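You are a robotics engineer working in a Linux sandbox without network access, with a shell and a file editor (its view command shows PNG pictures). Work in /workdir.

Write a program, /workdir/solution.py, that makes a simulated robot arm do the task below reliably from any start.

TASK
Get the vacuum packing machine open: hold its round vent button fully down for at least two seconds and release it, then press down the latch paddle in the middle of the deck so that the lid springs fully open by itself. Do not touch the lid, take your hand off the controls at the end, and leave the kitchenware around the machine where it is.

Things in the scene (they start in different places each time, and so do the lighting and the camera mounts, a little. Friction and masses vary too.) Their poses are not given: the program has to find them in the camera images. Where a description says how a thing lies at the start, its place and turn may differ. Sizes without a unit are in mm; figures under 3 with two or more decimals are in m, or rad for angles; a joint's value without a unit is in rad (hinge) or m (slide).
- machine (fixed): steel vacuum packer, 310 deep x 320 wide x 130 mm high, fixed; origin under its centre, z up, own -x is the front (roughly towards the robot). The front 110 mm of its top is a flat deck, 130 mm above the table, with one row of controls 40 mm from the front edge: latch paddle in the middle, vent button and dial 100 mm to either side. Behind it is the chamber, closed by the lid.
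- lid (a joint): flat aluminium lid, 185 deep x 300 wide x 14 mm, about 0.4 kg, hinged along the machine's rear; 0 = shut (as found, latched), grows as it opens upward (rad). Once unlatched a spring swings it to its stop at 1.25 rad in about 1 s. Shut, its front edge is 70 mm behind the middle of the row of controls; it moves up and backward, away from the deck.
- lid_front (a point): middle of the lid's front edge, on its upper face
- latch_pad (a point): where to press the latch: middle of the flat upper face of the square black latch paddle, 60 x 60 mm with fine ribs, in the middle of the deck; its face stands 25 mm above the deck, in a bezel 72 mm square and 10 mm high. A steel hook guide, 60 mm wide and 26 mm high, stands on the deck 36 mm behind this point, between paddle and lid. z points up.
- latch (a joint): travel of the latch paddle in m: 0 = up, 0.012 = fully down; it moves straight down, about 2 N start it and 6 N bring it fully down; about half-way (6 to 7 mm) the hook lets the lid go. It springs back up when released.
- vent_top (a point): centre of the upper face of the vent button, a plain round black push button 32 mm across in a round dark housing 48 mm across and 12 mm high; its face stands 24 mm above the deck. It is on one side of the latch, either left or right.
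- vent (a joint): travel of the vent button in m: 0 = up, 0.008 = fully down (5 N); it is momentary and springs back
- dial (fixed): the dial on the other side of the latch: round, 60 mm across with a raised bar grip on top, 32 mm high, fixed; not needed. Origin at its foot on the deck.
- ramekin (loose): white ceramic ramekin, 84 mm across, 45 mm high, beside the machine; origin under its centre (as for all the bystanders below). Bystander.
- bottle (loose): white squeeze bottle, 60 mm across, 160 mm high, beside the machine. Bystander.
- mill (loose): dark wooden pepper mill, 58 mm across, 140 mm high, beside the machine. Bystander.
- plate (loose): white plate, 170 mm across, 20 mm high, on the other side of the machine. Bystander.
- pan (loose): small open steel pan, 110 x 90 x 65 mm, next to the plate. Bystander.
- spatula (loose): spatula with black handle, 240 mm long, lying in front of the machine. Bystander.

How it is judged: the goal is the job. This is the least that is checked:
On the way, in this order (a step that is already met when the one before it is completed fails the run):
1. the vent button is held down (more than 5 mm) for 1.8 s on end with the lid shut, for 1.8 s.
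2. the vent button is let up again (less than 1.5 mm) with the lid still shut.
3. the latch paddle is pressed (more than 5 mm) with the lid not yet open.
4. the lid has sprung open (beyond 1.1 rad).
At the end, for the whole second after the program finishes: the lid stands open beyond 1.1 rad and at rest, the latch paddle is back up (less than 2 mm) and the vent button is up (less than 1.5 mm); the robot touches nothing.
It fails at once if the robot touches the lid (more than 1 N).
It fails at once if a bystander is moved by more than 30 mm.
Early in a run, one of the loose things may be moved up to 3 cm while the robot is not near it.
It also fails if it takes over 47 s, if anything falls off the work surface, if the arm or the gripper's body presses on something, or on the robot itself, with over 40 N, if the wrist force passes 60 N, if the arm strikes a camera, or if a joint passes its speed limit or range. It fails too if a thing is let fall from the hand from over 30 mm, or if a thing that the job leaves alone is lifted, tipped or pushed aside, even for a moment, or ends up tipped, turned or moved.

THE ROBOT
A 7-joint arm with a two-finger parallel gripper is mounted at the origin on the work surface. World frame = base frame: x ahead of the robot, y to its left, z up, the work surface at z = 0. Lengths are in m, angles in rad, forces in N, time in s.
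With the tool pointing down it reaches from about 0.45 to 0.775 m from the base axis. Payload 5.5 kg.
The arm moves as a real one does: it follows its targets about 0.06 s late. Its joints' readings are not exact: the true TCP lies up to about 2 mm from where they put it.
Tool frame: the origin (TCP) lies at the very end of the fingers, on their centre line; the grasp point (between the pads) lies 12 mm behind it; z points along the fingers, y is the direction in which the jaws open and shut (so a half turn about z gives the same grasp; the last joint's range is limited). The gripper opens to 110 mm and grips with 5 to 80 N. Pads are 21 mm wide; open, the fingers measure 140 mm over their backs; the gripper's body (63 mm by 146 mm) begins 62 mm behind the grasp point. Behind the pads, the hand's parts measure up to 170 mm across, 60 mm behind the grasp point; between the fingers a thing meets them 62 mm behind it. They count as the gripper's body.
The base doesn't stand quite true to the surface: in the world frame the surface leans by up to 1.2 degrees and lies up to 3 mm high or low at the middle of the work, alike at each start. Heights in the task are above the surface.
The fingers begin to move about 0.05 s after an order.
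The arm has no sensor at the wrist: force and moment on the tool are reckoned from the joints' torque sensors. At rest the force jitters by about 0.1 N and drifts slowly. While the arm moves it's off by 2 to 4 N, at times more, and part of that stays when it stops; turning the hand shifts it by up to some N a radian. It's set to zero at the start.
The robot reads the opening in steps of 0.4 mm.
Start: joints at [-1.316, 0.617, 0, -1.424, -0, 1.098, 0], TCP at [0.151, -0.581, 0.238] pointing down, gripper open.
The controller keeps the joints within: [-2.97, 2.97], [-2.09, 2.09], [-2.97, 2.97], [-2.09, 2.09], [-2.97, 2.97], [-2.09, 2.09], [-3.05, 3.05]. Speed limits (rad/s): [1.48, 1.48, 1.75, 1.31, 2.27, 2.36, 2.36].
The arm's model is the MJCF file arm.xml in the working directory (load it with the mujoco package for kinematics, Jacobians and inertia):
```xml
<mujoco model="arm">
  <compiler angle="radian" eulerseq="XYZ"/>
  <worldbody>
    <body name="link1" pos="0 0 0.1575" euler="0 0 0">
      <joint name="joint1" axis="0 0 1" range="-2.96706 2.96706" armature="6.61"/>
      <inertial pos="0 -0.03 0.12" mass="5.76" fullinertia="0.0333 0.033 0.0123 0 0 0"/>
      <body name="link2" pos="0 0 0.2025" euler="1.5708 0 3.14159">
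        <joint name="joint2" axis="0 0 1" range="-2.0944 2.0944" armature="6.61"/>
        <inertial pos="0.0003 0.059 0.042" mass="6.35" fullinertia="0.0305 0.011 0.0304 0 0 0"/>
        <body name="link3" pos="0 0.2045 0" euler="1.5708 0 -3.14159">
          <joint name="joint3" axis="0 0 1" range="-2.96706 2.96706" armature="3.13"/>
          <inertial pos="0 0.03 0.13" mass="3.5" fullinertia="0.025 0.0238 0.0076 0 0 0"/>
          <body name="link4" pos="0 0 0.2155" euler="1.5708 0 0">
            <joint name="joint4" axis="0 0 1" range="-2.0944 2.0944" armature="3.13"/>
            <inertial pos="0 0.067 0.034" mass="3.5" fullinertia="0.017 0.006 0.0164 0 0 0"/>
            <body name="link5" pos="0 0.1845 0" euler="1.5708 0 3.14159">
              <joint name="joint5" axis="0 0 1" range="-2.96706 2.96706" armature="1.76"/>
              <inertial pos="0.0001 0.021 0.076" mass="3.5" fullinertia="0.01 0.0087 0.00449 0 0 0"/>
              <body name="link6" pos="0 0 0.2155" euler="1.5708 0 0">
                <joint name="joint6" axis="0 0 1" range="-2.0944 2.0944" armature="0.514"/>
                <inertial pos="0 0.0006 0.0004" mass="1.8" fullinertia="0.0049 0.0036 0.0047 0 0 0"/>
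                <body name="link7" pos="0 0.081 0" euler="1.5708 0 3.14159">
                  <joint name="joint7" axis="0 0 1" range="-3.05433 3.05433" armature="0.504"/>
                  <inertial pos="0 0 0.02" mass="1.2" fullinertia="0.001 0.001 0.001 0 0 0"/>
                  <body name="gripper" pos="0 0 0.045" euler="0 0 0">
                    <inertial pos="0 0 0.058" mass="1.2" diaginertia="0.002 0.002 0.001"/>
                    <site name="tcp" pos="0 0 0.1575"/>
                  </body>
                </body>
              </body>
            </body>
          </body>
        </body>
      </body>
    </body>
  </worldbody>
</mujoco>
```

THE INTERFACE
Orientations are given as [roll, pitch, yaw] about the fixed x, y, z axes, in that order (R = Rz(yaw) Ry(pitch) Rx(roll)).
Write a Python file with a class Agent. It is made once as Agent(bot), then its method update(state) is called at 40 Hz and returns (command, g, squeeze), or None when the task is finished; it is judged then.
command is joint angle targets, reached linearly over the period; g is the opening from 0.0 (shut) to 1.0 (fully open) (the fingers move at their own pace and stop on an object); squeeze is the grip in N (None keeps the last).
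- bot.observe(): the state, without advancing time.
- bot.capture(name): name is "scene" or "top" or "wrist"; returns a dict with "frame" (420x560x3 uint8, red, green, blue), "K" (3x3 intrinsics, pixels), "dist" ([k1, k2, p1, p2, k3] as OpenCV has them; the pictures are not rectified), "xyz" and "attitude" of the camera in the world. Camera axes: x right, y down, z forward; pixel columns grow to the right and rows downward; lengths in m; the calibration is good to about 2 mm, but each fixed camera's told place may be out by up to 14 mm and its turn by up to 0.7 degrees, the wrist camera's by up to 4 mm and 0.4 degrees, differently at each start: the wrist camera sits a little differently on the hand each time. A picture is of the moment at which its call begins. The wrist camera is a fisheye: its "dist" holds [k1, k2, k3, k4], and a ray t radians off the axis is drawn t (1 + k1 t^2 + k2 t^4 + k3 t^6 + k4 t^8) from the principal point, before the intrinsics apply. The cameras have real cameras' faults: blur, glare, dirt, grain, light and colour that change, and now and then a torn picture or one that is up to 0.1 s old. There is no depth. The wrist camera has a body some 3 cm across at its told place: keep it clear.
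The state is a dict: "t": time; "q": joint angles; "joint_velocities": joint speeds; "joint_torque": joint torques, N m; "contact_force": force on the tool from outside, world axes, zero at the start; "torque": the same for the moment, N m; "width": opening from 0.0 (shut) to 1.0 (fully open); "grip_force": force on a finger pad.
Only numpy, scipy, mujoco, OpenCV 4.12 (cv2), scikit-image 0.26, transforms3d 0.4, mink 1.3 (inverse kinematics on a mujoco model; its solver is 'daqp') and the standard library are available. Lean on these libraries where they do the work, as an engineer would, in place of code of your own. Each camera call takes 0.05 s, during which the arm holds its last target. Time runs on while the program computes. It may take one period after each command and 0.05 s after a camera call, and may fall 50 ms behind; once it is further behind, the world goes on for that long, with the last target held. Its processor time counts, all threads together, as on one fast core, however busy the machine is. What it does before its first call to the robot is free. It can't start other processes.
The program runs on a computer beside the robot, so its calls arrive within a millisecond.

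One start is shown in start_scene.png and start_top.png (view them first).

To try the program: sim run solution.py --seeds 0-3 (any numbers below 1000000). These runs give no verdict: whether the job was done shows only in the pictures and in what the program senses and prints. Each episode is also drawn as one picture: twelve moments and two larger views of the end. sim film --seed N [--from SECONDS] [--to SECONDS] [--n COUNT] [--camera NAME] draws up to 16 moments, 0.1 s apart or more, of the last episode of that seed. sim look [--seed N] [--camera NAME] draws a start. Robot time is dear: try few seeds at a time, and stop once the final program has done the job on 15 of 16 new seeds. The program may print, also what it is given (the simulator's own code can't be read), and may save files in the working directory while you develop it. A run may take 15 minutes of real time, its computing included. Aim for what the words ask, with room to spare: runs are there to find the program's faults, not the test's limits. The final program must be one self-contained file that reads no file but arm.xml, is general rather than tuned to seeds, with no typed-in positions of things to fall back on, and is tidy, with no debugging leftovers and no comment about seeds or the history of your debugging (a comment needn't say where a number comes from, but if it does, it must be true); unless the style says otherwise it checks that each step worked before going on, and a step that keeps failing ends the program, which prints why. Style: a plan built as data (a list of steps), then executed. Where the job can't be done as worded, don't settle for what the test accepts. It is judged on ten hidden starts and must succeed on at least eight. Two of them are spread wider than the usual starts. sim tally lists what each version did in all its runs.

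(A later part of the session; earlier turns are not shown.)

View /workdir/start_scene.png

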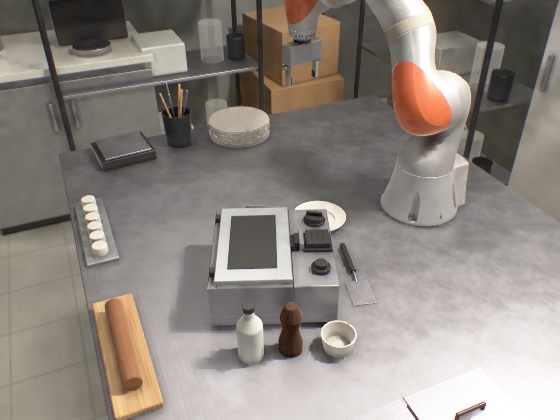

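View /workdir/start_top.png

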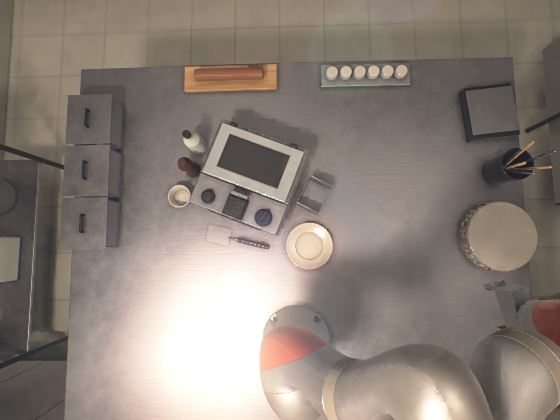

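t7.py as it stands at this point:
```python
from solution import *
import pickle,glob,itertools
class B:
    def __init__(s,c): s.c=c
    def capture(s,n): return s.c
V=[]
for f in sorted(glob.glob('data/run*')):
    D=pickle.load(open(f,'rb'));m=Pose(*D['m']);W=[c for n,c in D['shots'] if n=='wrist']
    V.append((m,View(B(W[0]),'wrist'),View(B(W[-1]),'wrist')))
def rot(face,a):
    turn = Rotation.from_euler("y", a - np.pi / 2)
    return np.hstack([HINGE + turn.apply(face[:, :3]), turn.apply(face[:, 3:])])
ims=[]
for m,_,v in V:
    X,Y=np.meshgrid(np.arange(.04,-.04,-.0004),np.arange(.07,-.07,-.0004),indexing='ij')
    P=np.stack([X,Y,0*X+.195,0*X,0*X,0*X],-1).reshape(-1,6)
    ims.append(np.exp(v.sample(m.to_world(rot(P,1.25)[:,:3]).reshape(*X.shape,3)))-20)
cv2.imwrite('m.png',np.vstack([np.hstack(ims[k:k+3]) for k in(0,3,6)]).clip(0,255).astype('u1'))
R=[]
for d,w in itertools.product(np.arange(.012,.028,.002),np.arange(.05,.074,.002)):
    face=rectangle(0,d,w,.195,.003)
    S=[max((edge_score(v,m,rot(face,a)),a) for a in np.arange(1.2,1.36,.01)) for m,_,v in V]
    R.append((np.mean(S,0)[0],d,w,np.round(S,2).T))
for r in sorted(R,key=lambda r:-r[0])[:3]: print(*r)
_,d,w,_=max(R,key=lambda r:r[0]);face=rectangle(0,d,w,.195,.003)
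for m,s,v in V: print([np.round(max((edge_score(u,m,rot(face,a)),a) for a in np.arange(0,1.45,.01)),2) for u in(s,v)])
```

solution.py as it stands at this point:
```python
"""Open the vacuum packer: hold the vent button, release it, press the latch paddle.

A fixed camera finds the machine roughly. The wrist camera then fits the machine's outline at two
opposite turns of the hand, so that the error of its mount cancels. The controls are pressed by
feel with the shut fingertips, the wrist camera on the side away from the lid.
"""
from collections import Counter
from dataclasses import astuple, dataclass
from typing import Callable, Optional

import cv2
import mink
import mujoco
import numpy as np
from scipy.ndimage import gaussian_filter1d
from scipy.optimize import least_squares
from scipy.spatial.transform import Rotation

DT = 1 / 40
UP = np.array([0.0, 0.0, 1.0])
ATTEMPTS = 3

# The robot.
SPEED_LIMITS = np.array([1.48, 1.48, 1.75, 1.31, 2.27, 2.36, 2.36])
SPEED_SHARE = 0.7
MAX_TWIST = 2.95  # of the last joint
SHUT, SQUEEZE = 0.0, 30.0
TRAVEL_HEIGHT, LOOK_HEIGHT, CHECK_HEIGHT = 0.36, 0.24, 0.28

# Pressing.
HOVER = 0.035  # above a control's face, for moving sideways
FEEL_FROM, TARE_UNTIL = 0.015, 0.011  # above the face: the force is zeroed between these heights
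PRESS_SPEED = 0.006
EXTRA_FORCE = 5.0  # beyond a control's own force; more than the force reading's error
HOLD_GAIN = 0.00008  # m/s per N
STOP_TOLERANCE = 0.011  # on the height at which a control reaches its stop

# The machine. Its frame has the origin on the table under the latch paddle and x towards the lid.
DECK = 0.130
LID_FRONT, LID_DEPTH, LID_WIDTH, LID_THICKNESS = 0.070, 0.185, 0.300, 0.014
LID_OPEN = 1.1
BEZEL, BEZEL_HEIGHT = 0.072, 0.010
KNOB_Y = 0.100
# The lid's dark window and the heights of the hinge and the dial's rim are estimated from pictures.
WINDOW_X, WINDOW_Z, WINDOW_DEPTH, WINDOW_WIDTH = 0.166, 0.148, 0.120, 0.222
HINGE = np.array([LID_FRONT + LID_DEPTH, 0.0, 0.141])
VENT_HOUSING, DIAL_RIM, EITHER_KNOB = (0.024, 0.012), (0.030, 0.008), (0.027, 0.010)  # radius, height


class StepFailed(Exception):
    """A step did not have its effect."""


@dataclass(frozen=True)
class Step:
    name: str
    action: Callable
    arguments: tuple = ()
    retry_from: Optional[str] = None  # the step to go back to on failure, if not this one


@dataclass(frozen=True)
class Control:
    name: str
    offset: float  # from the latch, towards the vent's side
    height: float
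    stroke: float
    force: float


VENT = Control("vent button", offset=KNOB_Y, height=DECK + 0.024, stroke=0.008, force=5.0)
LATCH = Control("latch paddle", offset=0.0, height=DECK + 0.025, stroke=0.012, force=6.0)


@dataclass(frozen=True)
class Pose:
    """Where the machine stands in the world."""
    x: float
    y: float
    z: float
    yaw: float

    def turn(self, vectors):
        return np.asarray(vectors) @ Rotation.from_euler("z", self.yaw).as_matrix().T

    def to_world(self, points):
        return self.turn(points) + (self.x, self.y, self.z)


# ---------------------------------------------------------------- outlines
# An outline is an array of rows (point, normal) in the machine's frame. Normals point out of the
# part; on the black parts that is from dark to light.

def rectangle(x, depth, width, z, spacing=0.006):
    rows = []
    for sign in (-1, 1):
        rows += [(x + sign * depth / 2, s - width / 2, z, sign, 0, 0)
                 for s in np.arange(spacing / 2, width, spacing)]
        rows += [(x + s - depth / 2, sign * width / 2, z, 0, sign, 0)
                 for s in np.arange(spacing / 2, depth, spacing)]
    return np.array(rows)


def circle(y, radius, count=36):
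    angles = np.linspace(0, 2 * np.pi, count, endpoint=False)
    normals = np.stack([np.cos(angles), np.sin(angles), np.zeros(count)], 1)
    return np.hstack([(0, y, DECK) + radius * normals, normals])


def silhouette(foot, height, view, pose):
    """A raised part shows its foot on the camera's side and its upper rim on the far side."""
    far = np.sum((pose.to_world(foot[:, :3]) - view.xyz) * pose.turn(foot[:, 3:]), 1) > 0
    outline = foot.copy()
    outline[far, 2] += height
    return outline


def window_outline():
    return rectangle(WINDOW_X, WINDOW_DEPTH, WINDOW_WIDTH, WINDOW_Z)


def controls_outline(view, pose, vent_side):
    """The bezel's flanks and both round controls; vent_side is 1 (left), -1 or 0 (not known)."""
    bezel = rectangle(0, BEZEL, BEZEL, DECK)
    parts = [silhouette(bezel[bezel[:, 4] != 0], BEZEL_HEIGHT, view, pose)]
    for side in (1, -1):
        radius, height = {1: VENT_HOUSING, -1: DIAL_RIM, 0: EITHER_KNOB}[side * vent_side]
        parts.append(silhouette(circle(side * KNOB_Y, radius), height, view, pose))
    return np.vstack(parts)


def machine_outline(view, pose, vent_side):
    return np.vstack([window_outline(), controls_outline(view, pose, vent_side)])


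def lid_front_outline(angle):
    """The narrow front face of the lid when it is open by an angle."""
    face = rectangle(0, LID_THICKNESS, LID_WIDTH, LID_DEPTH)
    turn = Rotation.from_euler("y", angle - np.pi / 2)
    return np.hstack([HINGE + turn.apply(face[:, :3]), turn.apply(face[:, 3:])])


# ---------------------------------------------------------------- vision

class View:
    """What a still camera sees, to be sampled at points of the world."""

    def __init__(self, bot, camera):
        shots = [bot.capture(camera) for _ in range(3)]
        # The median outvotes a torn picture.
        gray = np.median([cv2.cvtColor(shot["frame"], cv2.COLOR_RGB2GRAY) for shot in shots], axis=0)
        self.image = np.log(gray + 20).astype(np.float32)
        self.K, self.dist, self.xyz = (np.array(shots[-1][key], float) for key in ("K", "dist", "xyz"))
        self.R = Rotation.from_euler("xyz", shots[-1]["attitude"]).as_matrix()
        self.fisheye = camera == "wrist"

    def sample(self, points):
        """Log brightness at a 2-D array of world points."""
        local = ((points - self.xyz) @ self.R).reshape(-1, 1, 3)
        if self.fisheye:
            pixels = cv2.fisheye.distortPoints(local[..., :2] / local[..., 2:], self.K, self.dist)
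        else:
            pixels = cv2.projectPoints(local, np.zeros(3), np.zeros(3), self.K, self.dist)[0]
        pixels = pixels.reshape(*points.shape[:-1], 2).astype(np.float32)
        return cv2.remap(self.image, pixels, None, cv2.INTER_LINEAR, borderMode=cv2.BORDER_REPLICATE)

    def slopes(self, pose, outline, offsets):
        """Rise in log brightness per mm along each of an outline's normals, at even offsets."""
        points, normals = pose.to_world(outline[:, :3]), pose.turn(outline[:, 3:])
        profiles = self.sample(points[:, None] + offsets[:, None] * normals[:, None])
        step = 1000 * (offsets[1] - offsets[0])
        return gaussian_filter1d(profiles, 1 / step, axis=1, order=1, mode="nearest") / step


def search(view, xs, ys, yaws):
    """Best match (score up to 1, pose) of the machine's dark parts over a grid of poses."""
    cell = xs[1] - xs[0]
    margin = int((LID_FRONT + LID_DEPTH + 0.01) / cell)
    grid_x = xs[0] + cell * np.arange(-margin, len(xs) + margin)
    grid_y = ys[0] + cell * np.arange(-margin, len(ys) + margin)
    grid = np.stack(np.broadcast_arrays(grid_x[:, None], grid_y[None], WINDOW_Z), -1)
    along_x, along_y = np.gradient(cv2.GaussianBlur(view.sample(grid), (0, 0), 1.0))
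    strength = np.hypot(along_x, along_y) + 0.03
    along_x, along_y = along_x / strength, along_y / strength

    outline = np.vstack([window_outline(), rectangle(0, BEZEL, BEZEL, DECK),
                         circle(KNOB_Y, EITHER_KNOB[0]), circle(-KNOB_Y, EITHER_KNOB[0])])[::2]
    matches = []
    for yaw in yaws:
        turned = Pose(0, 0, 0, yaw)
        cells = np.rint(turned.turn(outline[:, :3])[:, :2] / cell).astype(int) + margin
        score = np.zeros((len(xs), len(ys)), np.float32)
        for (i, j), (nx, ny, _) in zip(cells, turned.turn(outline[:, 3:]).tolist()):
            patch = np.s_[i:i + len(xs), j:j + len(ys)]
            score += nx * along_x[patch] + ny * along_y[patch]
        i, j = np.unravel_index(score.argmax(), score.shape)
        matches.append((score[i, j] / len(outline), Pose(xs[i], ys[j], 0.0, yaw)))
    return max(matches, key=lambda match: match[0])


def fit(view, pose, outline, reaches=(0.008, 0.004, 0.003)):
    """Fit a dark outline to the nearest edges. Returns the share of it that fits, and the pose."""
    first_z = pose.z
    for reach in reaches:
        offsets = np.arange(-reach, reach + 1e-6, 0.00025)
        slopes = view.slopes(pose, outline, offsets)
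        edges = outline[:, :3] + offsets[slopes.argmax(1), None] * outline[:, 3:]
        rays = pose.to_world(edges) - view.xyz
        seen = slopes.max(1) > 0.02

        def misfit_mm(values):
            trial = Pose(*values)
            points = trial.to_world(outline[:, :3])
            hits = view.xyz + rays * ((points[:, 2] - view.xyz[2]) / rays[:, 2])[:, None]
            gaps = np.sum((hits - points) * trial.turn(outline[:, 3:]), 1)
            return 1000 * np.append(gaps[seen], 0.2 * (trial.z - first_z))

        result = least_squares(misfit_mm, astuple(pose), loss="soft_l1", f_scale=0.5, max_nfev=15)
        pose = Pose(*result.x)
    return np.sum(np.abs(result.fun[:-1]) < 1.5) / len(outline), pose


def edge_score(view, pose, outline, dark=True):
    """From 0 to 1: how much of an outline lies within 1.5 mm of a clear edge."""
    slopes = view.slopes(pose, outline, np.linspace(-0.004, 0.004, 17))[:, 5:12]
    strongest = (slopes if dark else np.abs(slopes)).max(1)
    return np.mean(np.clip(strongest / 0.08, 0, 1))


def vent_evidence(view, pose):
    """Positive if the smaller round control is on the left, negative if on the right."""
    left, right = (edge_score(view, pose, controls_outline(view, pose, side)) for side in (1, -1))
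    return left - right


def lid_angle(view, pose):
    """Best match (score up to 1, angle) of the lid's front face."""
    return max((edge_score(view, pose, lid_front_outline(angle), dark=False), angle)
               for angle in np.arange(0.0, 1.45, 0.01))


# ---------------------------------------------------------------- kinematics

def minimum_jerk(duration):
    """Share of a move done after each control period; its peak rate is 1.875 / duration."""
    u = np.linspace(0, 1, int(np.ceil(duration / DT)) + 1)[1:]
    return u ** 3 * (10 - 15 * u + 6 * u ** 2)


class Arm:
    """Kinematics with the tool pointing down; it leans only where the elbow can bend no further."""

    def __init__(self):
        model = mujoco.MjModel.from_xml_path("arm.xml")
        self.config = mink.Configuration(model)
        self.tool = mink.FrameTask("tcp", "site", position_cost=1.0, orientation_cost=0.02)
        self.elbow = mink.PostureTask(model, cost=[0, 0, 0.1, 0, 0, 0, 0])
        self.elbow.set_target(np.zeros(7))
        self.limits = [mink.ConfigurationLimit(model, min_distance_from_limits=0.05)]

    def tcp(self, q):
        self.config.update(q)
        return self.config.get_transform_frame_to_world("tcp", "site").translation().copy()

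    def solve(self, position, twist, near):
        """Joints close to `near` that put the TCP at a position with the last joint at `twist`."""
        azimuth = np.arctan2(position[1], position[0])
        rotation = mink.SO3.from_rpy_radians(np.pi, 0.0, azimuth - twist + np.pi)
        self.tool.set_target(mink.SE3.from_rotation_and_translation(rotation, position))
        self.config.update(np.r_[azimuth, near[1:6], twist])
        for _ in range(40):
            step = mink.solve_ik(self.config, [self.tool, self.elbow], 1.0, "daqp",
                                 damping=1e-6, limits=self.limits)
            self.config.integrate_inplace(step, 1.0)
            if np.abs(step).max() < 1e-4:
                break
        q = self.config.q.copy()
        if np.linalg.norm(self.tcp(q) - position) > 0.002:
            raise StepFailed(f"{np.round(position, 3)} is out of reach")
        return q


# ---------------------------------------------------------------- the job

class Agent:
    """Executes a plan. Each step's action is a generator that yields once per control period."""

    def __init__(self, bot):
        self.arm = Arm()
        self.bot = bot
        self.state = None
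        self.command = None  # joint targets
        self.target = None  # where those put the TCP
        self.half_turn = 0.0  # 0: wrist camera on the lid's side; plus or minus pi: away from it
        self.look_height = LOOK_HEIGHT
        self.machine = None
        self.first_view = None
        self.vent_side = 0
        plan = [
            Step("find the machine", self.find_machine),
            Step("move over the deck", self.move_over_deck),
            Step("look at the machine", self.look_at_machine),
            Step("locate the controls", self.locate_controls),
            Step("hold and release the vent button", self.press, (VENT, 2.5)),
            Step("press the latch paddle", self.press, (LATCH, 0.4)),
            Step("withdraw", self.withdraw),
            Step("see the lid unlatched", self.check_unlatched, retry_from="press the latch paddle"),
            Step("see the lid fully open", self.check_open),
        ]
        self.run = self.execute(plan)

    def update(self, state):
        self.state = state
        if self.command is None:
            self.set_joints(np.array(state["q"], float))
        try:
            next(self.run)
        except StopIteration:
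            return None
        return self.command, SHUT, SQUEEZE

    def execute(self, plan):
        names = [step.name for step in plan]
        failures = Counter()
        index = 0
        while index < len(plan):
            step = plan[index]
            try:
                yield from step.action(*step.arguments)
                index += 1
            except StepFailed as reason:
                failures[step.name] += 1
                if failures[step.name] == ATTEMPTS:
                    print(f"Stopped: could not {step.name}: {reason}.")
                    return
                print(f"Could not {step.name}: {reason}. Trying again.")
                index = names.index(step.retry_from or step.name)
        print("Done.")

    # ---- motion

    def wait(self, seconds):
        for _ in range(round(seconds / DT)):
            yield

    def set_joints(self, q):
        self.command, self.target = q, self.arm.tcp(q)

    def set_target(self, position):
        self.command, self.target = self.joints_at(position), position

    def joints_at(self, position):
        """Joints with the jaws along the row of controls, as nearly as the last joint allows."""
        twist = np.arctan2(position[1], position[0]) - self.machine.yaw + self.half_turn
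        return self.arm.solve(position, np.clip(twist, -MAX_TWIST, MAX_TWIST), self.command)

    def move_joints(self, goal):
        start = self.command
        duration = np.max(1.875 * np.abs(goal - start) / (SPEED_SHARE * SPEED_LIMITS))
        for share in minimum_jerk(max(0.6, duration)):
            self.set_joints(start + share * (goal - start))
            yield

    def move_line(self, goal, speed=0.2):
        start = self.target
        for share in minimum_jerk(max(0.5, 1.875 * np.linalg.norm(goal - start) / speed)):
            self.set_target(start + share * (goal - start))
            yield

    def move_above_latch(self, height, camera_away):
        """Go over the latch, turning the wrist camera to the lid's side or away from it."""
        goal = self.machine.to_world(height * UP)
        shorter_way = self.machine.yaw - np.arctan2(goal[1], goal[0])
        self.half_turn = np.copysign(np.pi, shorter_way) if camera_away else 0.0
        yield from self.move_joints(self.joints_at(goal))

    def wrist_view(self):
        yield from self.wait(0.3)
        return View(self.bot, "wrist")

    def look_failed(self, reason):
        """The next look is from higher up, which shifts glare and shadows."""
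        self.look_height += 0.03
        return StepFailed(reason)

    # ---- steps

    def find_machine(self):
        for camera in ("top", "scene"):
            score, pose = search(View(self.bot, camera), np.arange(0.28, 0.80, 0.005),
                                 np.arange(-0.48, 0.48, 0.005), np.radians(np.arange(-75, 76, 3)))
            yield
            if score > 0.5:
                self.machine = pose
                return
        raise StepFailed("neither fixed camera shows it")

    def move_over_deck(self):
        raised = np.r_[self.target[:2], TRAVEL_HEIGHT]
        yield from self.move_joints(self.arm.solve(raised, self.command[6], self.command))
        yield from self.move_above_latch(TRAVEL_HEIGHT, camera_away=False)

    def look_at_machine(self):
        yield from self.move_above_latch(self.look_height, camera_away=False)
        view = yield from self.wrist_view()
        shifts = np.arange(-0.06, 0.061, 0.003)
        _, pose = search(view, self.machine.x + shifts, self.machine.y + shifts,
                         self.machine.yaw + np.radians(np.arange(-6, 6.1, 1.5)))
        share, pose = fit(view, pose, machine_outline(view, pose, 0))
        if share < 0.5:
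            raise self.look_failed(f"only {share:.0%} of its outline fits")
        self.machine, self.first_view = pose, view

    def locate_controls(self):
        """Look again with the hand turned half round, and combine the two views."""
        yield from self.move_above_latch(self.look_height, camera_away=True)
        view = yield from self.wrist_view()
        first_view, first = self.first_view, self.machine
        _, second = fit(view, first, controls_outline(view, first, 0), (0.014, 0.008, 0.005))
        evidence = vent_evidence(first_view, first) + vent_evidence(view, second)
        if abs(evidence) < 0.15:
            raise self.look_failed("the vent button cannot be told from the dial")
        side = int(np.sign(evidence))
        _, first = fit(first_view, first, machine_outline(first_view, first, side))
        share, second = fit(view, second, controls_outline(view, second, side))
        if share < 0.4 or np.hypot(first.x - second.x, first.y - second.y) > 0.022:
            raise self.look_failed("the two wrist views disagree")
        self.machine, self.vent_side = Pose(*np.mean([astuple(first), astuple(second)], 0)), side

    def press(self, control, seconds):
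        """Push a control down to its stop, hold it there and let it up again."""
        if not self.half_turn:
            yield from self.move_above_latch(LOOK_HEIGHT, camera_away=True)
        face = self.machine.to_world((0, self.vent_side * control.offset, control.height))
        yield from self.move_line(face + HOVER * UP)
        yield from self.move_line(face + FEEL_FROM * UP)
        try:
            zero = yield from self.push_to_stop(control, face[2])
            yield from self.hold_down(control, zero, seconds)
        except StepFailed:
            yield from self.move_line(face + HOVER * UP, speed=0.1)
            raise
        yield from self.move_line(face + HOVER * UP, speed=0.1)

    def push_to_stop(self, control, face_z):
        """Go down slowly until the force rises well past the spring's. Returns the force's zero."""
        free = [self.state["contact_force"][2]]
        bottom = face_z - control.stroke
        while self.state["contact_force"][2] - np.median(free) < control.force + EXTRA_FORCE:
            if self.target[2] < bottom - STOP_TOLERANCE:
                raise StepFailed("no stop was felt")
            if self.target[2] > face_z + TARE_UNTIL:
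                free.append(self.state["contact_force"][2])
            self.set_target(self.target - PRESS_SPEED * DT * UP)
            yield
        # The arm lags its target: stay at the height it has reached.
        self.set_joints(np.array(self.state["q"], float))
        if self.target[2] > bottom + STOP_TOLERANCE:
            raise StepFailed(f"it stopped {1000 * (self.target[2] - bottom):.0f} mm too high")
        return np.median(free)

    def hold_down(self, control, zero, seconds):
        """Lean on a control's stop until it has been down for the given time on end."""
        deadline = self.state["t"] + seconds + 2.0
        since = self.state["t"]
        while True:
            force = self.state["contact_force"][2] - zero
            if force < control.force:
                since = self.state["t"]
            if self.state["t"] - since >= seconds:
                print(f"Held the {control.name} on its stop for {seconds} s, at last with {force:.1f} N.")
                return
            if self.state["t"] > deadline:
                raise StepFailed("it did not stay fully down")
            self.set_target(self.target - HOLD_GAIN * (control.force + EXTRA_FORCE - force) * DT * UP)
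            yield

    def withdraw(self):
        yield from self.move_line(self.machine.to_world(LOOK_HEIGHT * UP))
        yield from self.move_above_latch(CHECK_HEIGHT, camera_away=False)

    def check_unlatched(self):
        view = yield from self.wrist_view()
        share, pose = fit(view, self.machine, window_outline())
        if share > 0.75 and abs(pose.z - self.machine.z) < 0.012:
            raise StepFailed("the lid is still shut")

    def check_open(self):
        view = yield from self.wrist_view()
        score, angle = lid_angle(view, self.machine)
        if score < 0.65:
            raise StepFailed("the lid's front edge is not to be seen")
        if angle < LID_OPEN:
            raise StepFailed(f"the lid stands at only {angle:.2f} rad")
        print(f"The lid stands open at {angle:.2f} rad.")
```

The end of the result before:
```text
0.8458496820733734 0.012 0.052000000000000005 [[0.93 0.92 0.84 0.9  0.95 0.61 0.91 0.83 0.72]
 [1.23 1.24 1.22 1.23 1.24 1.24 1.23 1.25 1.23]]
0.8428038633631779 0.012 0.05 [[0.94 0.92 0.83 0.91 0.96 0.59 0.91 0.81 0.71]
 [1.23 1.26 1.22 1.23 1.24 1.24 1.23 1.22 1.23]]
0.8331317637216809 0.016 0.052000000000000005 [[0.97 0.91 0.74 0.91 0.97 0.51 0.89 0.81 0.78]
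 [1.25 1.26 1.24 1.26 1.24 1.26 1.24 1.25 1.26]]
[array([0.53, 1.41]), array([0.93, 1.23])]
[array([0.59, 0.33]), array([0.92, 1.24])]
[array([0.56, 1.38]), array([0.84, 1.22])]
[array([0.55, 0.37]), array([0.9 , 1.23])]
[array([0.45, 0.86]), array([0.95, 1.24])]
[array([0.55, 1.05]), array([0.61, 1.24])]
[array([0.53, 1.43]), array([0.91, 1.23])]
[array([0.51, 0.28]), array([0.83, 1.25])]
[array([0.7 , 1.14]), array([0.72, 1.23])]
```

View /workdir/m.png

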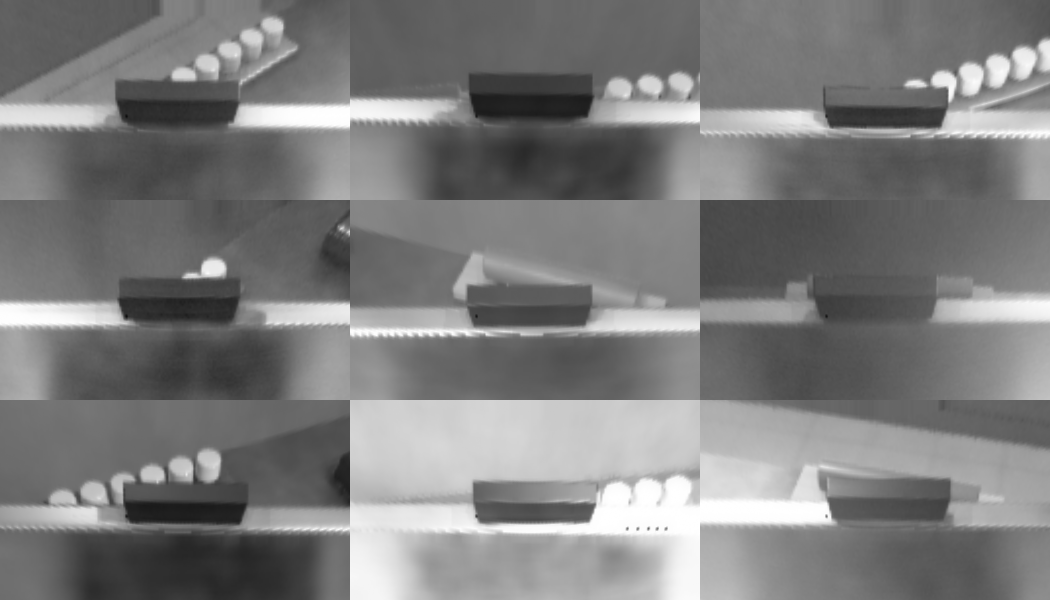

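```bash
cd /workdir; sed -i '/^ims=\[\]/,$d' t7.py; cat >> t7.py <<'E'
import time
for th,off,dark in((.014,.004,False),(.010,.005,False),(.010,.005,True),(.010,.006,True)):
    strip=rectangle(0,th,.3,.185);strip=strip[np.abs(strip[:,1])>.028]
    if dark: strip[:,3:]*=-1
    catch=rectangle(off,.016,.049,.195,.003)
    def f(u,m): return max(((edge_score(u,m,rot(strip,a),dark)+edge_score(u,m,rot(catch,a)))/2,a) for a in np.arange(0,1.45,.01))
    print(th,off,dark);print(np.round([np.r_[f(s,m),f(v,m)] for m,s,v in V],2).T)
E
python t7.py
```

```text
0.014 0.004 False
[[0.42 0.41 0.43 0.4  0.36 0.44 0.43 0.36 0.55]
 [1.08 1.04 0.91 0.83 0.97 1.08 1.03 1.02 1.11]
 [0.77 0.84 0.71 0.82 0.9  0.56 0.75 0.64 0.55]
 [1.24 1.25 1.23 1.24 1.23 1.26 1.23 1.23 1.24]]
0.01 0.005 False
[[0.43 0.4  0.45 0.41 0.39 0.43 0.46 0.37 0.56]
 [0.95 1.04 0.9  0.96 0.96 1.03 0.95 1.02 1.1 ]
 [0.79 0.78 0.72 0.86 0.87 0.56 0.77 0.57 0.57]
 [1.24 1.25 1.22 1.24 1.23 1.26 1.23 1.23 1.24]]
0.01 0.005 True
[[0.34 0.31 0.34 0.32 0.27 0.38 0.34 0.27 0.5 ]
 [1.08 0.31 0.9  0.96 0.96 1.03 0.94 1.02 1.1 ]
 [0.78 0.78 0.72 0.85 0.86 0.55 0.76 0.55 0.56]
 [1.24 1.25 1.22 1.24 1.23 1.26 1.23 1.23 1.24]]
0.01 0.006 True
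[[0.33 0.31 0.34 0.32 0.27 0.37 0.35 0.28 0.5 ]
 [1.07 0.3  0.89 0.84 1.03 1.02 0.93 1.01 1.1 ]
 [0.69 0.73 0.66 0.67 0.75 0.53 0.71 0.53 0.45]
 [1.24 1.24 1.22 1.24 1.22 1.26 1.23 1.23 1.23]]
```

```bash
cd /workdir; python - <<'E'
s=open('solution.py').read()
def rep(a,b):
    global s
    assert a in s,a
    s=s.replace(a,b)
rep('''LID_FRONT, LID_DEPTH, LID_WIDTH, LID_THICKNESS = 0.070, 0.185, 0.300, 0.014''','''LID_FRONT, LID_DEPTH, LID_WIDTH = 0.070, 0.185, 0.300''')
rep('''# The lid's dark window and the heights of the hinge and the dial's rim are estimated from pictures.
''','''# Estimated from pictures: the lid's dark window, the bright strip and black catch on its front,
# and the heights of the hinge and the dial's rim.
''')
rep('''HINGE = np''','''STRIP_THICKNESS = 0.010
CATCH_OFFSET, CATCH_THICKNESS, CATCH_WIDTH, CATCH_RADIUS = 0.005, 0.016, 0.049, 0.195
HINGE = np''')
rep('''Normals point out of the
# part; on the black parts that is from dark to light.''','''Normals point from dark
# to light.''')
a=s.index('def lid_front_outline');b=s.index('# ---------------------------------------------------------------- vision')
s=s[:a]+'''def lid_front_outlines(angle):
    """The bright strip and the black catch on the front of the lid when it is open by an angle."""
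    strip = rectangle(0, STRIP_THICKNESS, LID_WIDTH, LID_DEPTH) * (1, 1, 1, -1, -1, -1)
    strip = strip[np.abs(strip[:, 1]) > CATCH_WIDTH / 2 + 0.003]
    catch = rectangle(CATCH_OFFSET, CATCH_THICKNESS, CATCH_WIDTH, CATCH_RADIUS, spacing=0.003)
    turn = Rotation.from_euler("y", angle - np.pi / 2)
    return [np.hstack([HINGE + turn.apply(part[:, :3]), turn.apply(part[:, 3:])])
            for part in (strip, catch)]


'''+s[b:]
rep("def edge_score(view, pose, outline, dark=True):","def edge_score(view, pose, outline):")
rep('''    strongest = (slopes if dark else np.abs(slopes)).max(1)
    return np.mean(np.clip(strongest / 0.08, 0, 1))''','''    return np.mean(np.clip(slopes.max(1) / 0.08, 0, 1))''')
rep('''    """Best match (score up to 1, angle) of the lid's front face."""
    return max((edge_score(view, pose, lid_front_outline(angle), dark=False), angle)''','''    """Best match (score up to 1, angle) of the lid's front."""
    return max((np.mean([edge_score(view, pose, part) for part in lid_front_outlines(angle)]), angle)''')
rep("Fit a dark outline","Fit an outline")
rep('''        if score < 0.65:
            raise StepFailed("the lid's front edge is not to be seen")
        if angle < LID_OPEN:
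            raise StepFailed(f"the lid stands at only {angle:.2f} rad")
        print(f"The lid stands open at {angle:.2f} rad.")''','''        if score < 0.4 or angle <= LID_OPEN:
            yield from self.move_line(self.target + LOOK_RISE * UP)
            raise StepFailed(f"its front matches best at {angle:.2f} rad, with a score of {score:.2f}")
        print(f"The lid stands open at {angle:.2f} rad.")''')
rep('''CHECK_HEIGHT = 0.36, 0.24, 0.28
''','''CHECK_HEIGHT = 0.36, 0.24, 0.28
LOOK_RISE = 0.03  # after a failed look the next is from higher up, which shifts glare and shadows
''')
rep('''        """The next look is from higher up, which shifts glare and shadows."""
        self.look_height += 0.03''','''        self.look_height += LOOK_RISE''')
open('solution.py','w').write(s)
E
sed -i '/^import time/,$d' t7.py; echo 'print(np.round([np.r_[lid_angle(s,m),lid_angle(v,m)] for m,s,v in V],2).T)' >> t7.py; python t7.py && sim run solution.py --seeds 6000-6007
```

```text
[[0.34 0.31 0.34 0.32 0.27 0.38 0.34 0.27 0.5 ]
 [1.08 0.31 0.9  0.96 0.96 1.03 0.94 1.02 1.1 ]
 [0.78 0.78 0.72 0.85 0.86 0.55 0.76 0.55 0.56]
 [1.24 1.25 1.22 1.24 1.23 1.26 1.23 1.23 1.24]]
seed 6000: ran (30.93 s, 0.06 s of it while the program computed)
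  peaks (forces smoothed over 0.04 s; joint_speed as a share of its limit): {'wrist_N': 16.21, 'joint_speed': 0.7}
  printed:
    Held the vent button on its stop for 2.5 s, at last with 9.9 N.
    Held the latch paddle on its stop for 0.4 s, at last with 8.8 N.
    The lid stands open at 1.22 rad.
    Done.
seed 6001: ran (30.91 s, 0.06 s of it while the program computed)
  peaks (forces smoothed over 0.04 s; joint_speed as a share of its limit): {'wrist_N': 12.85, 'joint_speed': 0.7}
  printed:
    Held the vent button on its stop for 2.5 s, at last with 10.0 N.
    Held the latch paddle on its stop for 0.4 s, at last with 9.4 N.
    The lid stands open at 1.22 rad.
    Done.
seed 6002: ran (29.96 s, 0.06 s of it while the program computed)
  peaks (forces smoothed over 0.04 s; joint_speed as a share of its limit): {'wrist_N': 14.82, 'joint_speed': 0.7}
  printed:
    Held the vent button on its stop for 2.5 s, at last with 10.1 N.
    Held the latch paddle on its stop for 0.4 s, at last with 9.0 N.
    The lid stands open at 1.24 rad.
    Done.
seed 6003: ran (29.55 s, 0.05 s of it while the program computed)
  peaks (forces smoothed over 0.04 s; joint_speed as a share of its limit): {'wrist_N': 14.36, 'joint_speed': 0.7}
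  printed:
    Held the vent button on its stop for 2.5 s, at last with 10.0 N.
    Held the latch paddle on its stop for 0.4 s, at last with 9.5 N.
    The lid stands open at 1.23 rad.
    Done.
seed 6004: ran (31.02 s, 0.07 s of it while the program computed)
  peaks (forces smoothed over 0.04 s; joint_speed as a share of its limit): {'wrist_N': 15.02, 'joint_speed': 0.7}
  printed:
    Held the vent button on its stop for 2.5 s, at last with 9.9 N.
    Held the latch paddle on its stop for 0.4 s, at last with 8.9 N.
    The lid stands open at 1.23 rad.
    Done.
seed 6005: ran (28.67 s, 0.07 s of it while the program computed)
  peaks (forces smoothed over 0.04 s; joint_speed as a share of its limit): {'wrist_N': 12.53, 'joint_speed': 0.7}
  printed:
    Held the vent button on its stop for 2.5 s, at last with 9.9 N.
    Held the latch paddle on its stop for 0.4 s, at last with 8.2 N.
    The lid stands open at 1.24 rad.
    Done.
seed 6006: ran (31.83 s, 0.06 s of it while the program computed)
  peaks (forces smoothed over 0.04 s; joint_speed as a share of its limit): {'wrist_N': 14.84, 'joint_speed': 0.7}
  printed:
    Held the vent button on its stop for 2.5 s, at last with 9.9 N.
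    Held the latch paddle on its stop for 0.4 s, at last with 9.2 N.
    The lid stands open at 1.24 rad.
    Done.
seed 6007: ran (30.49 s, 0.07 s of it while the program computed)
  peaks (forces smoothed over 0.04 s; joint_speed as a share of its limit): {'wrist_N': 12.22, 'joint_speed': 0.7}
  printed:
    Held the vent button on its stop for 2.5 s, at last with 10.0 N.
    Held the latch paddle on its stop for 0.4 s, at last with 8.7 N.
    The lid stands open at 1.24 rad.
    Done.
seed 6000 drawn, picture: /workdir/pics/film_30_6000.png
seed 6001 drawn, picture: /workdir/pics/film_30_6001.png
seed 6002 drawn, picture: /workdir/pics/film_30_6002.png
seed 6003 drawn, picture: /workdir/pics/film_30_6003.png
seed 6004 drawn, picture: /workdir/pics/film_30_6004.png
seed 6005 drawn, picture: /workdir/pics/film_30_6005.png
seed 6006 drawn, picture: /workdir/pics/film_30_6006.png
seed 6007 drawn, picture: /workdir/pics/film_30_6007.png
8 run
```

```bash
cd /workdir; sim run solution.py --seeds 6008-6015 | grep -v drawn; sim tally; python -c "
import cv2,glob,numpy as np
F=sorted(glob.glob('pics/film_*_60[01]?.png'),key=lambda f:f[-8:]);print(len(F))
T=[]
for f in F:
    i=cv2.imread(f);T.append(np.hstack([i[40:215,40:260],i[265:440,40:260],i[490:665,940:1160]]))
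T+=[T[0]*0]*2
cv2.imwrite('m.png',np.vstack([np.hstack(T[k:k+3]) for k in range(0,18,3)]))"; sim film --seed 6003 --from 20 --to 23 --n 12 --camera scene
```

View /workdir/m.png

```text
seed 6008: ran (29.73 s, 0.08 s of it while the program computed)
  peaks (forces smoothed over 0.04 s; joint_speed as a share of its limit): {'wrist_N': 15.72, 'joint_speed': 0.7}
  printed:
    Held the vent button on its stop for 2.5 s, at last with 9.9 N.
    Held the latch paddle on its stop for 0.4 s, at last with 8.9 N.
    The lid stands open at 1.24 rad.
    Done.
seed 6009: ran (30.62 s, 0.07 s of it while the program computed)
  peaks (forces smoothed over 0.04 s; joint_speed as a share of its limit): {'wrist_N': 15.74, 'joint_speed': 0.7}
  printed:
    Held the vent button on its stop for 2.5 s, at last with 9.9 N.
    Held the latch paddle on its stop for 0.4 s, at last with 9.7 N.
    The lid stands open at 1.24 rad.
    Done.
seed 6010: ran (30.41 s, 0.06 s of it while the program computed)
  peaks (forces smoothed over 0.04 s; joint_speed as a share of its limit): {'wrist_N': 15.64, 'joint_speed': 0.7}
  printed:
    Held the vent button on its stop for 2.5 s, at last with 10.0 N.
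    Held the latch paddle on its stop for 0.4 s, at last with 9.2 N.
    The lid stands open at 1.24 rad.
    Done.
seed 6011: ran (31.09 s, 0.07 s of it while the program computed)
  peaks (forces smoothed over 0.04 s; joint_speed as a share of its limit): {'wrist_N': 13.96, 'joint_speed': 0.7}
  printed:
    Held the vent button on its stop for 2.5 s, at last with 9.9 N.
    Held the latch paddle on its stop for 0.4 s, at last with 8.7 N.
    The lid stands open at 1.24 rad.
    Done.
seed 6012: ran (30.09 s, 0.07 s of it while the program computed)
  peaks (forces smoothed over 0.04 s; joint_speed as a share of its limit): {'wrist_N': 15.37, 'joint_speed': 0.7}
  printed:
    Held the vent button on its stop for 2.5 s, at last with 9.9 N.
    Held the latch paddle on its stop for 0.4 s, at last with 9.2 N.
    The lid stands open at 1.23 rad.
    Done.
seed 6013: ran (30.53 s, 0.06 s of it while the program computed)
  peaks (forces smoothed over 0.04 s; joint_speed as a share of its limit): {'wrist_N': 12.96, 'joint_speed': 0.7}
  printed:
    Held the vent button on its stop for 2.5 s, at last with 10.0 N.
    Held the latch paddle on its stop for 0.4 s, at last with 8.9 N.
    The lid stands open at 1.27 rad.
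    Done.
seed 6014: ran (30.25 s, 0.07 s of it while the program computed)
  peaks (forces smoothed over 0.04 s; joint_speed as a share of its limit): {'wrist_N': 12.22, 'joint_speed': 0.7}
  printed:
    Held the vent button on its stop for 2.5 s, at last with 9.9 N.
    Held the latch paddle on its stop for 0.4 s, at last with 8.6 N.
    The lid stands open at 1.24 rad.
    Done.
seed 6015: ran (31.47 s, 0.07 s of it while the program computed)
  peaks (forces smoothed over 0.04 s; joint_speed as a share of its limit): {'wrist_N': 13.84, 'joint_speed': 0.7}
  printed:
    Held the vent button on its stop for 2.5 s, at last with 9.9 N.
    Held the latch paddle on its stop for 0.4 s, at last with 8.9 N.
    The lid stands open at 1.23 rad.
    Done.
8 run
version 1, grab.py: 2 runs, on seeds 0-1; peak wrist force 0 N, highest fall 0 mm, largest shift of a thing to be left alone 0 mm
version 2, grab2.py: 3 runs, on seeds 11,19,41; peak wrist force 6 N, highest fall 0 mm, largest shift of a thing to be left alone 0 mm
version 3, dev.py: 2 runs, on seeds 12,19; peak wrist force 15 N, highest fall 0 mm, largest shift of a thing to be left alone 0 mm
version 4, dev.py: 4 runs, on seeds 11,28,45,47; peak wrist force 16 N, highest fall 0 mm, largest shift of a thing to be left alone 0 mm
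version 5, dev.py: 1 runs, on seeds 111; peak wrist force 16 N, highest fall 0 mm, largest shift of a thing to be left alone 0 mm
version 6, solution.py: 8 runs, on seeds 5000-5007; peak wrist force 16 N, highest fall 0 mm, largest shift of a thing to be left alone 0 mm
version 7, dev.py: 2 runs, on seeds 5002,5004; peak wrist force 16 N, highest fall 0 mm, largest shift of a thing to be left alone 0 mm
version 8, solution.py as it stands: 16 runs, on seeds 6000-6015; peak wrist force 16 N, highest fall 0 mm, largest shift of a thing to be left alone 0 mm
16
picture: /workdir/pics/part_0_6003.png
```

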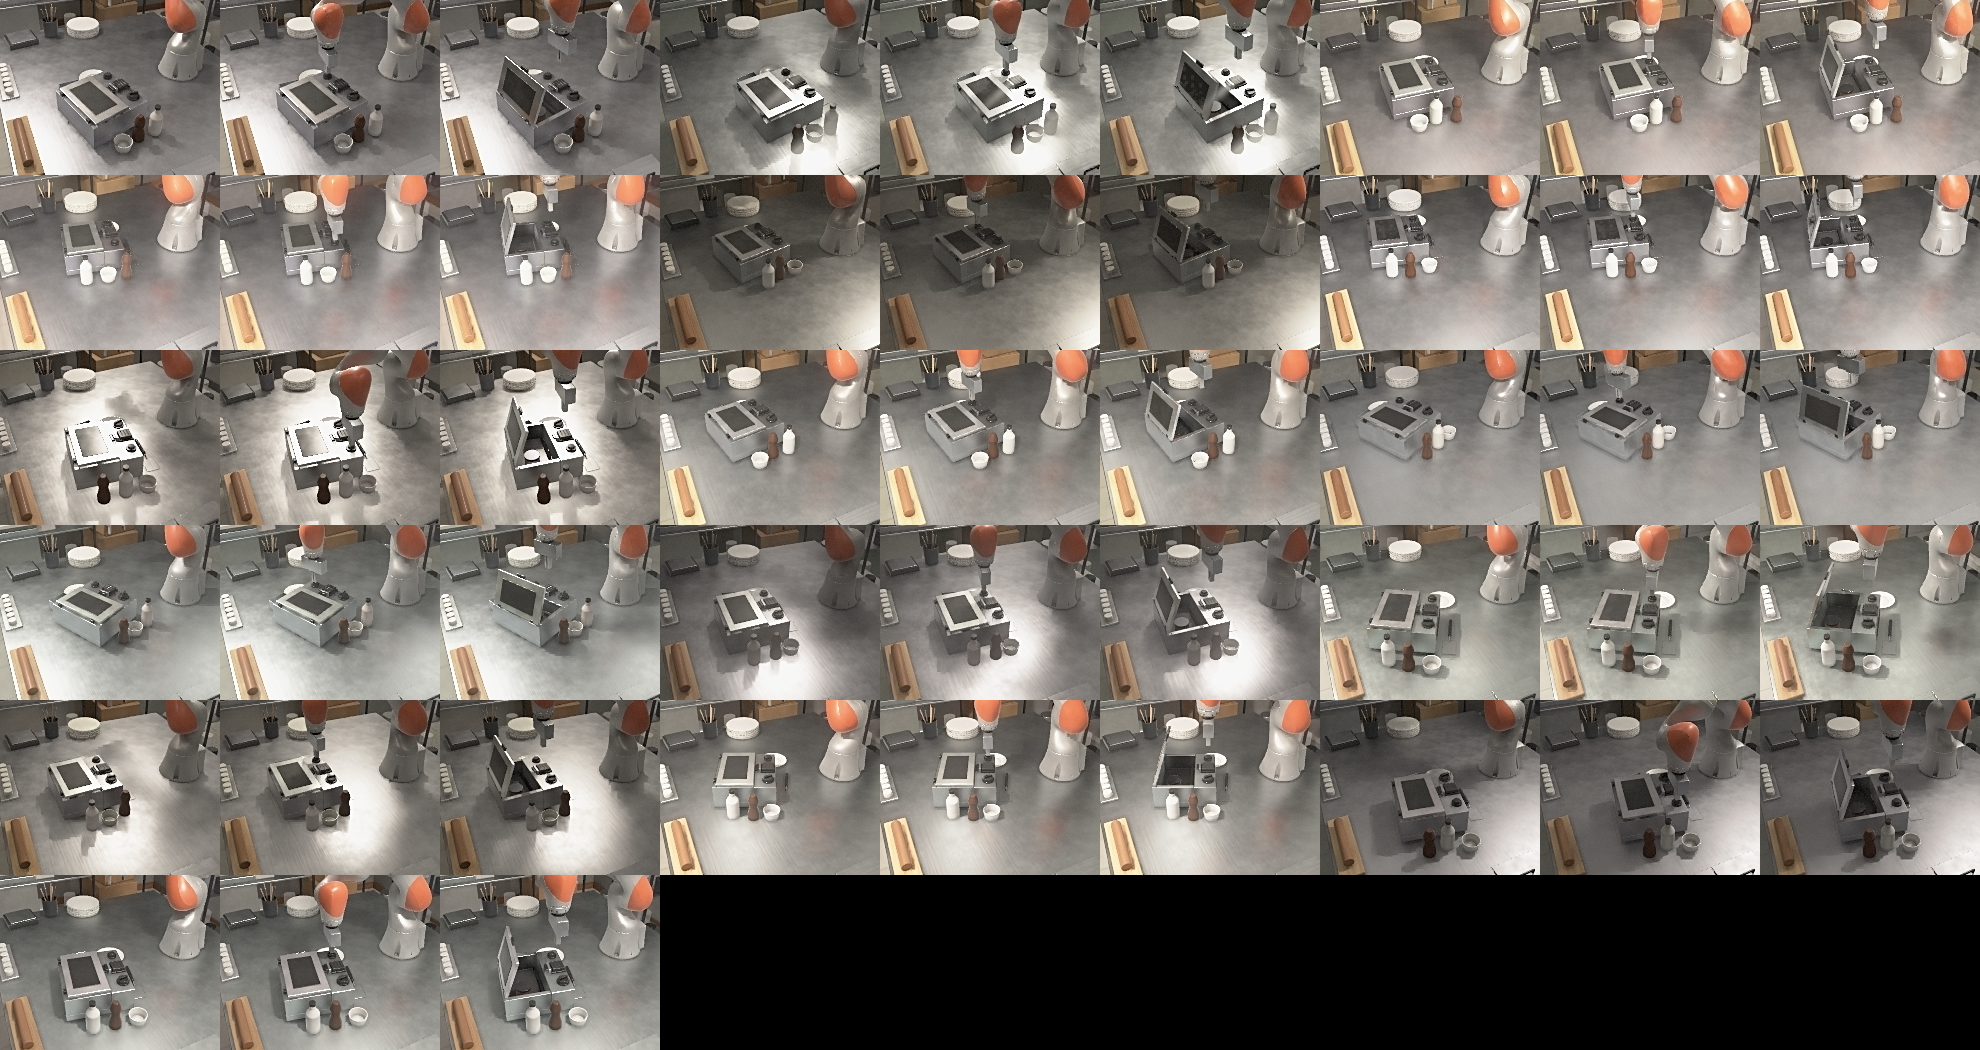

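View /workdir/pics/part_0_6003.png

```bash
cd /workdir; rm -rf t?.py grab*.py dev.py tail.py plot.py m.png data looks __pycache__; ls; sed -n 1,60p solution.py; sed -n '/def press/,$p' solution.py; grep -n -i "seed\|debug" solution.py
```

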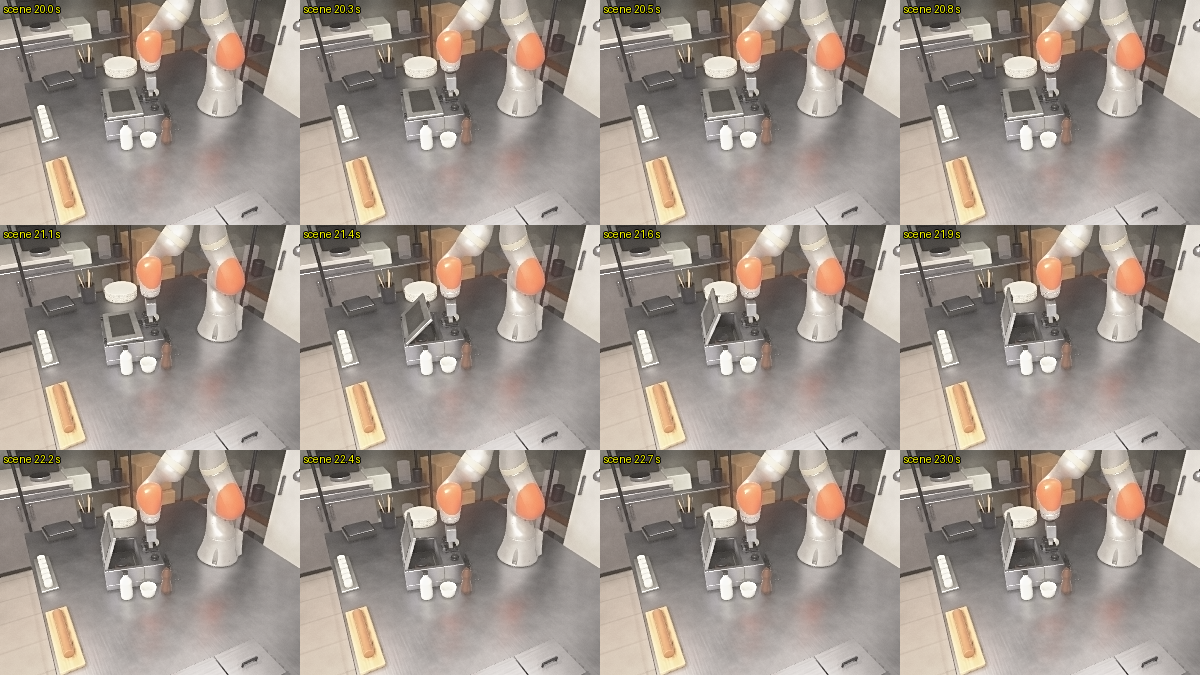

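```text
arm.xml
pics
solution.py
start_scene.png
start_top.png
"""Open the vacuum packer: hold the vent button, release it, press the latch paddle.

A fixed camera finds the machine roughly. The wrist camera then fits the machine's outline at two
opposite turns of the hand, so that the error of its mount cancels. The controls are pressed by
feel with the shut fingertips, the wrist camera on the side away from the lid.
"""
from collections import Counter
from dataclasses import astuple, dataclass
from typing import Callable, Optional

import cv2
import mink
import mujoco
import numpy as np
from scipy.ndimage import gaussian_filter1d
from scipy.optimize import least_squares
from scipy.spatial.transform import Rotation

DT = 1 / 40
UP = np.array([0.0, 0.0, 1.0])
ATTEMPTS = 3

# The robot.
SPEED_LIMITS = np.array([1.48, 1.48, 1.75, 1.31, 2.27, 2.36, 2.36])
SPEED_SHARE = 0.7
MAX_TWIST = 2.95  # of the last joint
SHUT, SQUEEZE = 0.0, 30.0
TRAVEL_HEIGHT, LOOK_HEIGHT, CHECK_HEIGHT = 0.36, 0.24, 0.28
LOOK_RISE = 0.03  # after a failed look the next is from higher up, which shifts glare and shadows

# Pressing.
HOVER = 0.035  # above a control's face, for moving sideways
FEEL_FROM, TARE_UNTIL = 0.015, 0.011  # above the face: the force is zeroed between these heights
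PRESS_SPEED = 0.006
EXTRA_FORCE = 5.0  # beyond a control's own force; more than the force reading's error
HOLD_GAIN = 0.00008  # m/s per N
STOP_TOLERANCE = 0.011  # on the height at which a control reaches its stop

# The machine. Its frame has the origin on the table under the latch paddle and x towards the lid.
DECK = 0.130
LID_FRONT, LID_DEPTH, LID_WIDTH = 0.070, 0.185, 0.300
LID_OPEN = 1.1
BEZEL, BEZEL_HEIGHT = 0.072, 0.010
KNOB_Y = 0.100
# Estimated from pictures: the lid's dark window, the bright strip and black catch on its front,
# and the heights of the hinge and the dial's rim.
WINDOW_X, WINDOW_Z, WINDOW_DEPTH, WINDOW_WIDTH = 0.166, 0.148, 0.120, 0.222
STRIP_THICKNESS = 0.010
CATCH_OFFSET, CATCH_THICKNESS, CATCH_WIDTH, CATCH_RADIUS = 0.005, 0.016, 0.049, 0.195
HINGE = np.array([LID_FRONT + LID_DEPTH, 0.0, 0.141])
VENT_HOUSING, DIAL_RIM, EITHER_KNOB = (0.024, 0.012), (0.030, 0.008), (0.027, 0.010)  # radius, height


class StepFailed(Exception):
    """A step did not have its effect."""


@dataclass(frozen=True)
class Step:
    name: str
    def press(self, control, seconds):
        """Push a control down to its stop, hold it there and let it up again."""
        if not self.half_turn:
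            yield from self.move_above_latch(LOOK_HEIGHT, camera_away=True)
        face = self.machine.to_world((0, self.vent_side * control.offset, control.height))
        yield from self.move_line(face + HOVER * UP)
        yield from self.move_line(face + FEEL_FROM * UP)
        try:
            zero = yield from self.push_to_stop(control, face[2])
            yield from self.hold_down(control, zero, seconds)
        except StepFailed:
            yield from self.move_line(face + HOVER * UP, speed=0.1)
            raise
        yield from self.move_line(face + HOVER * UP, speed=0.1)

    def push_to_stop(self, control, face_z):
        """Go down slowly until the force rises well past the spring's. Returns the force's zero."""
        free = [self.state["contact_force"][2]]
        bottom = face_z - control.stroke
        while self.state["contact_force"][2] - np.median(free) < control.force + EXTRA_FORCE:
            if self.target[2] < bottom - STOP_TOLERANCE:
                raise StepFailed("no stop was felt")
            if self.target[2] > face_z + TARE_UNTIL:
                free.append(self.state["contact_force"][2])
            self.set_target(self.target - PRESS_SPEED * DT * UP)
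            yield
        # The arm lags its target: stay at the height it has reached.
        self.set_joints(np.array(self.state["q"], float))
        if self.target[2] > bottom + STOP_TOLERANCE:
            raise StepFailed(f"it stopped {1000 * (self.target[2] - bottom):.0f} mm too high")
        return np.median(free)

    def hold_down(self, control, zero, seconds):
        """Lean on a control's stop until it has been down for the given time on end."""
        deadline = self.state["t"] + seconds + 2.0
        since = self.state["t"]
        while True:
            force = self.state["contact_force"][2] - zero
            if force < control.force:
                since = self.state["t"]
            if self.state["t"] - since >= seconds:
                print(f"Held the {control.name} on its stop for {seconds} s, at last with {force:.1f} N.")
                return
            if self.state["t"] > deadline:
                raise StepFailed("it did not stay fully down")
            self.set_target(self.target - HOLD_GAIN * (control.force + EXTRA_FORCE - force) * DT * UP)
            yield

    def withdraw(self):
        yield from self.move_line(self.machine.to_world(LOOK_HEIGHT * UP))
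        yield from self.move_above_latch(CHECK_HEIGHT, camera_away=False)

    def check_unlatched(self):
        view = yield from self.wrist_view()
        share, pose = fit(view, self.machine, window_outline())
        if share > 0.75 and abs(pose.z - self.machine.z) < 0.012:
            raise StepFailed("the lid is still shut")

    def check_open(self):
        view = yield from self.wrist_view()
        score, angle = lid_angle(view, self.machine)
        if score < 0.4 or angle <= LID_OPEN:
            yield from self.move_line(self.target + LOOK_RISE * UP)
            raise StepFailed(f"its front matches best at {angle:.2f} rad, with a score of {score:.2f}")
        print(f"The lid stands open at {angle:.2f} rad.")
```

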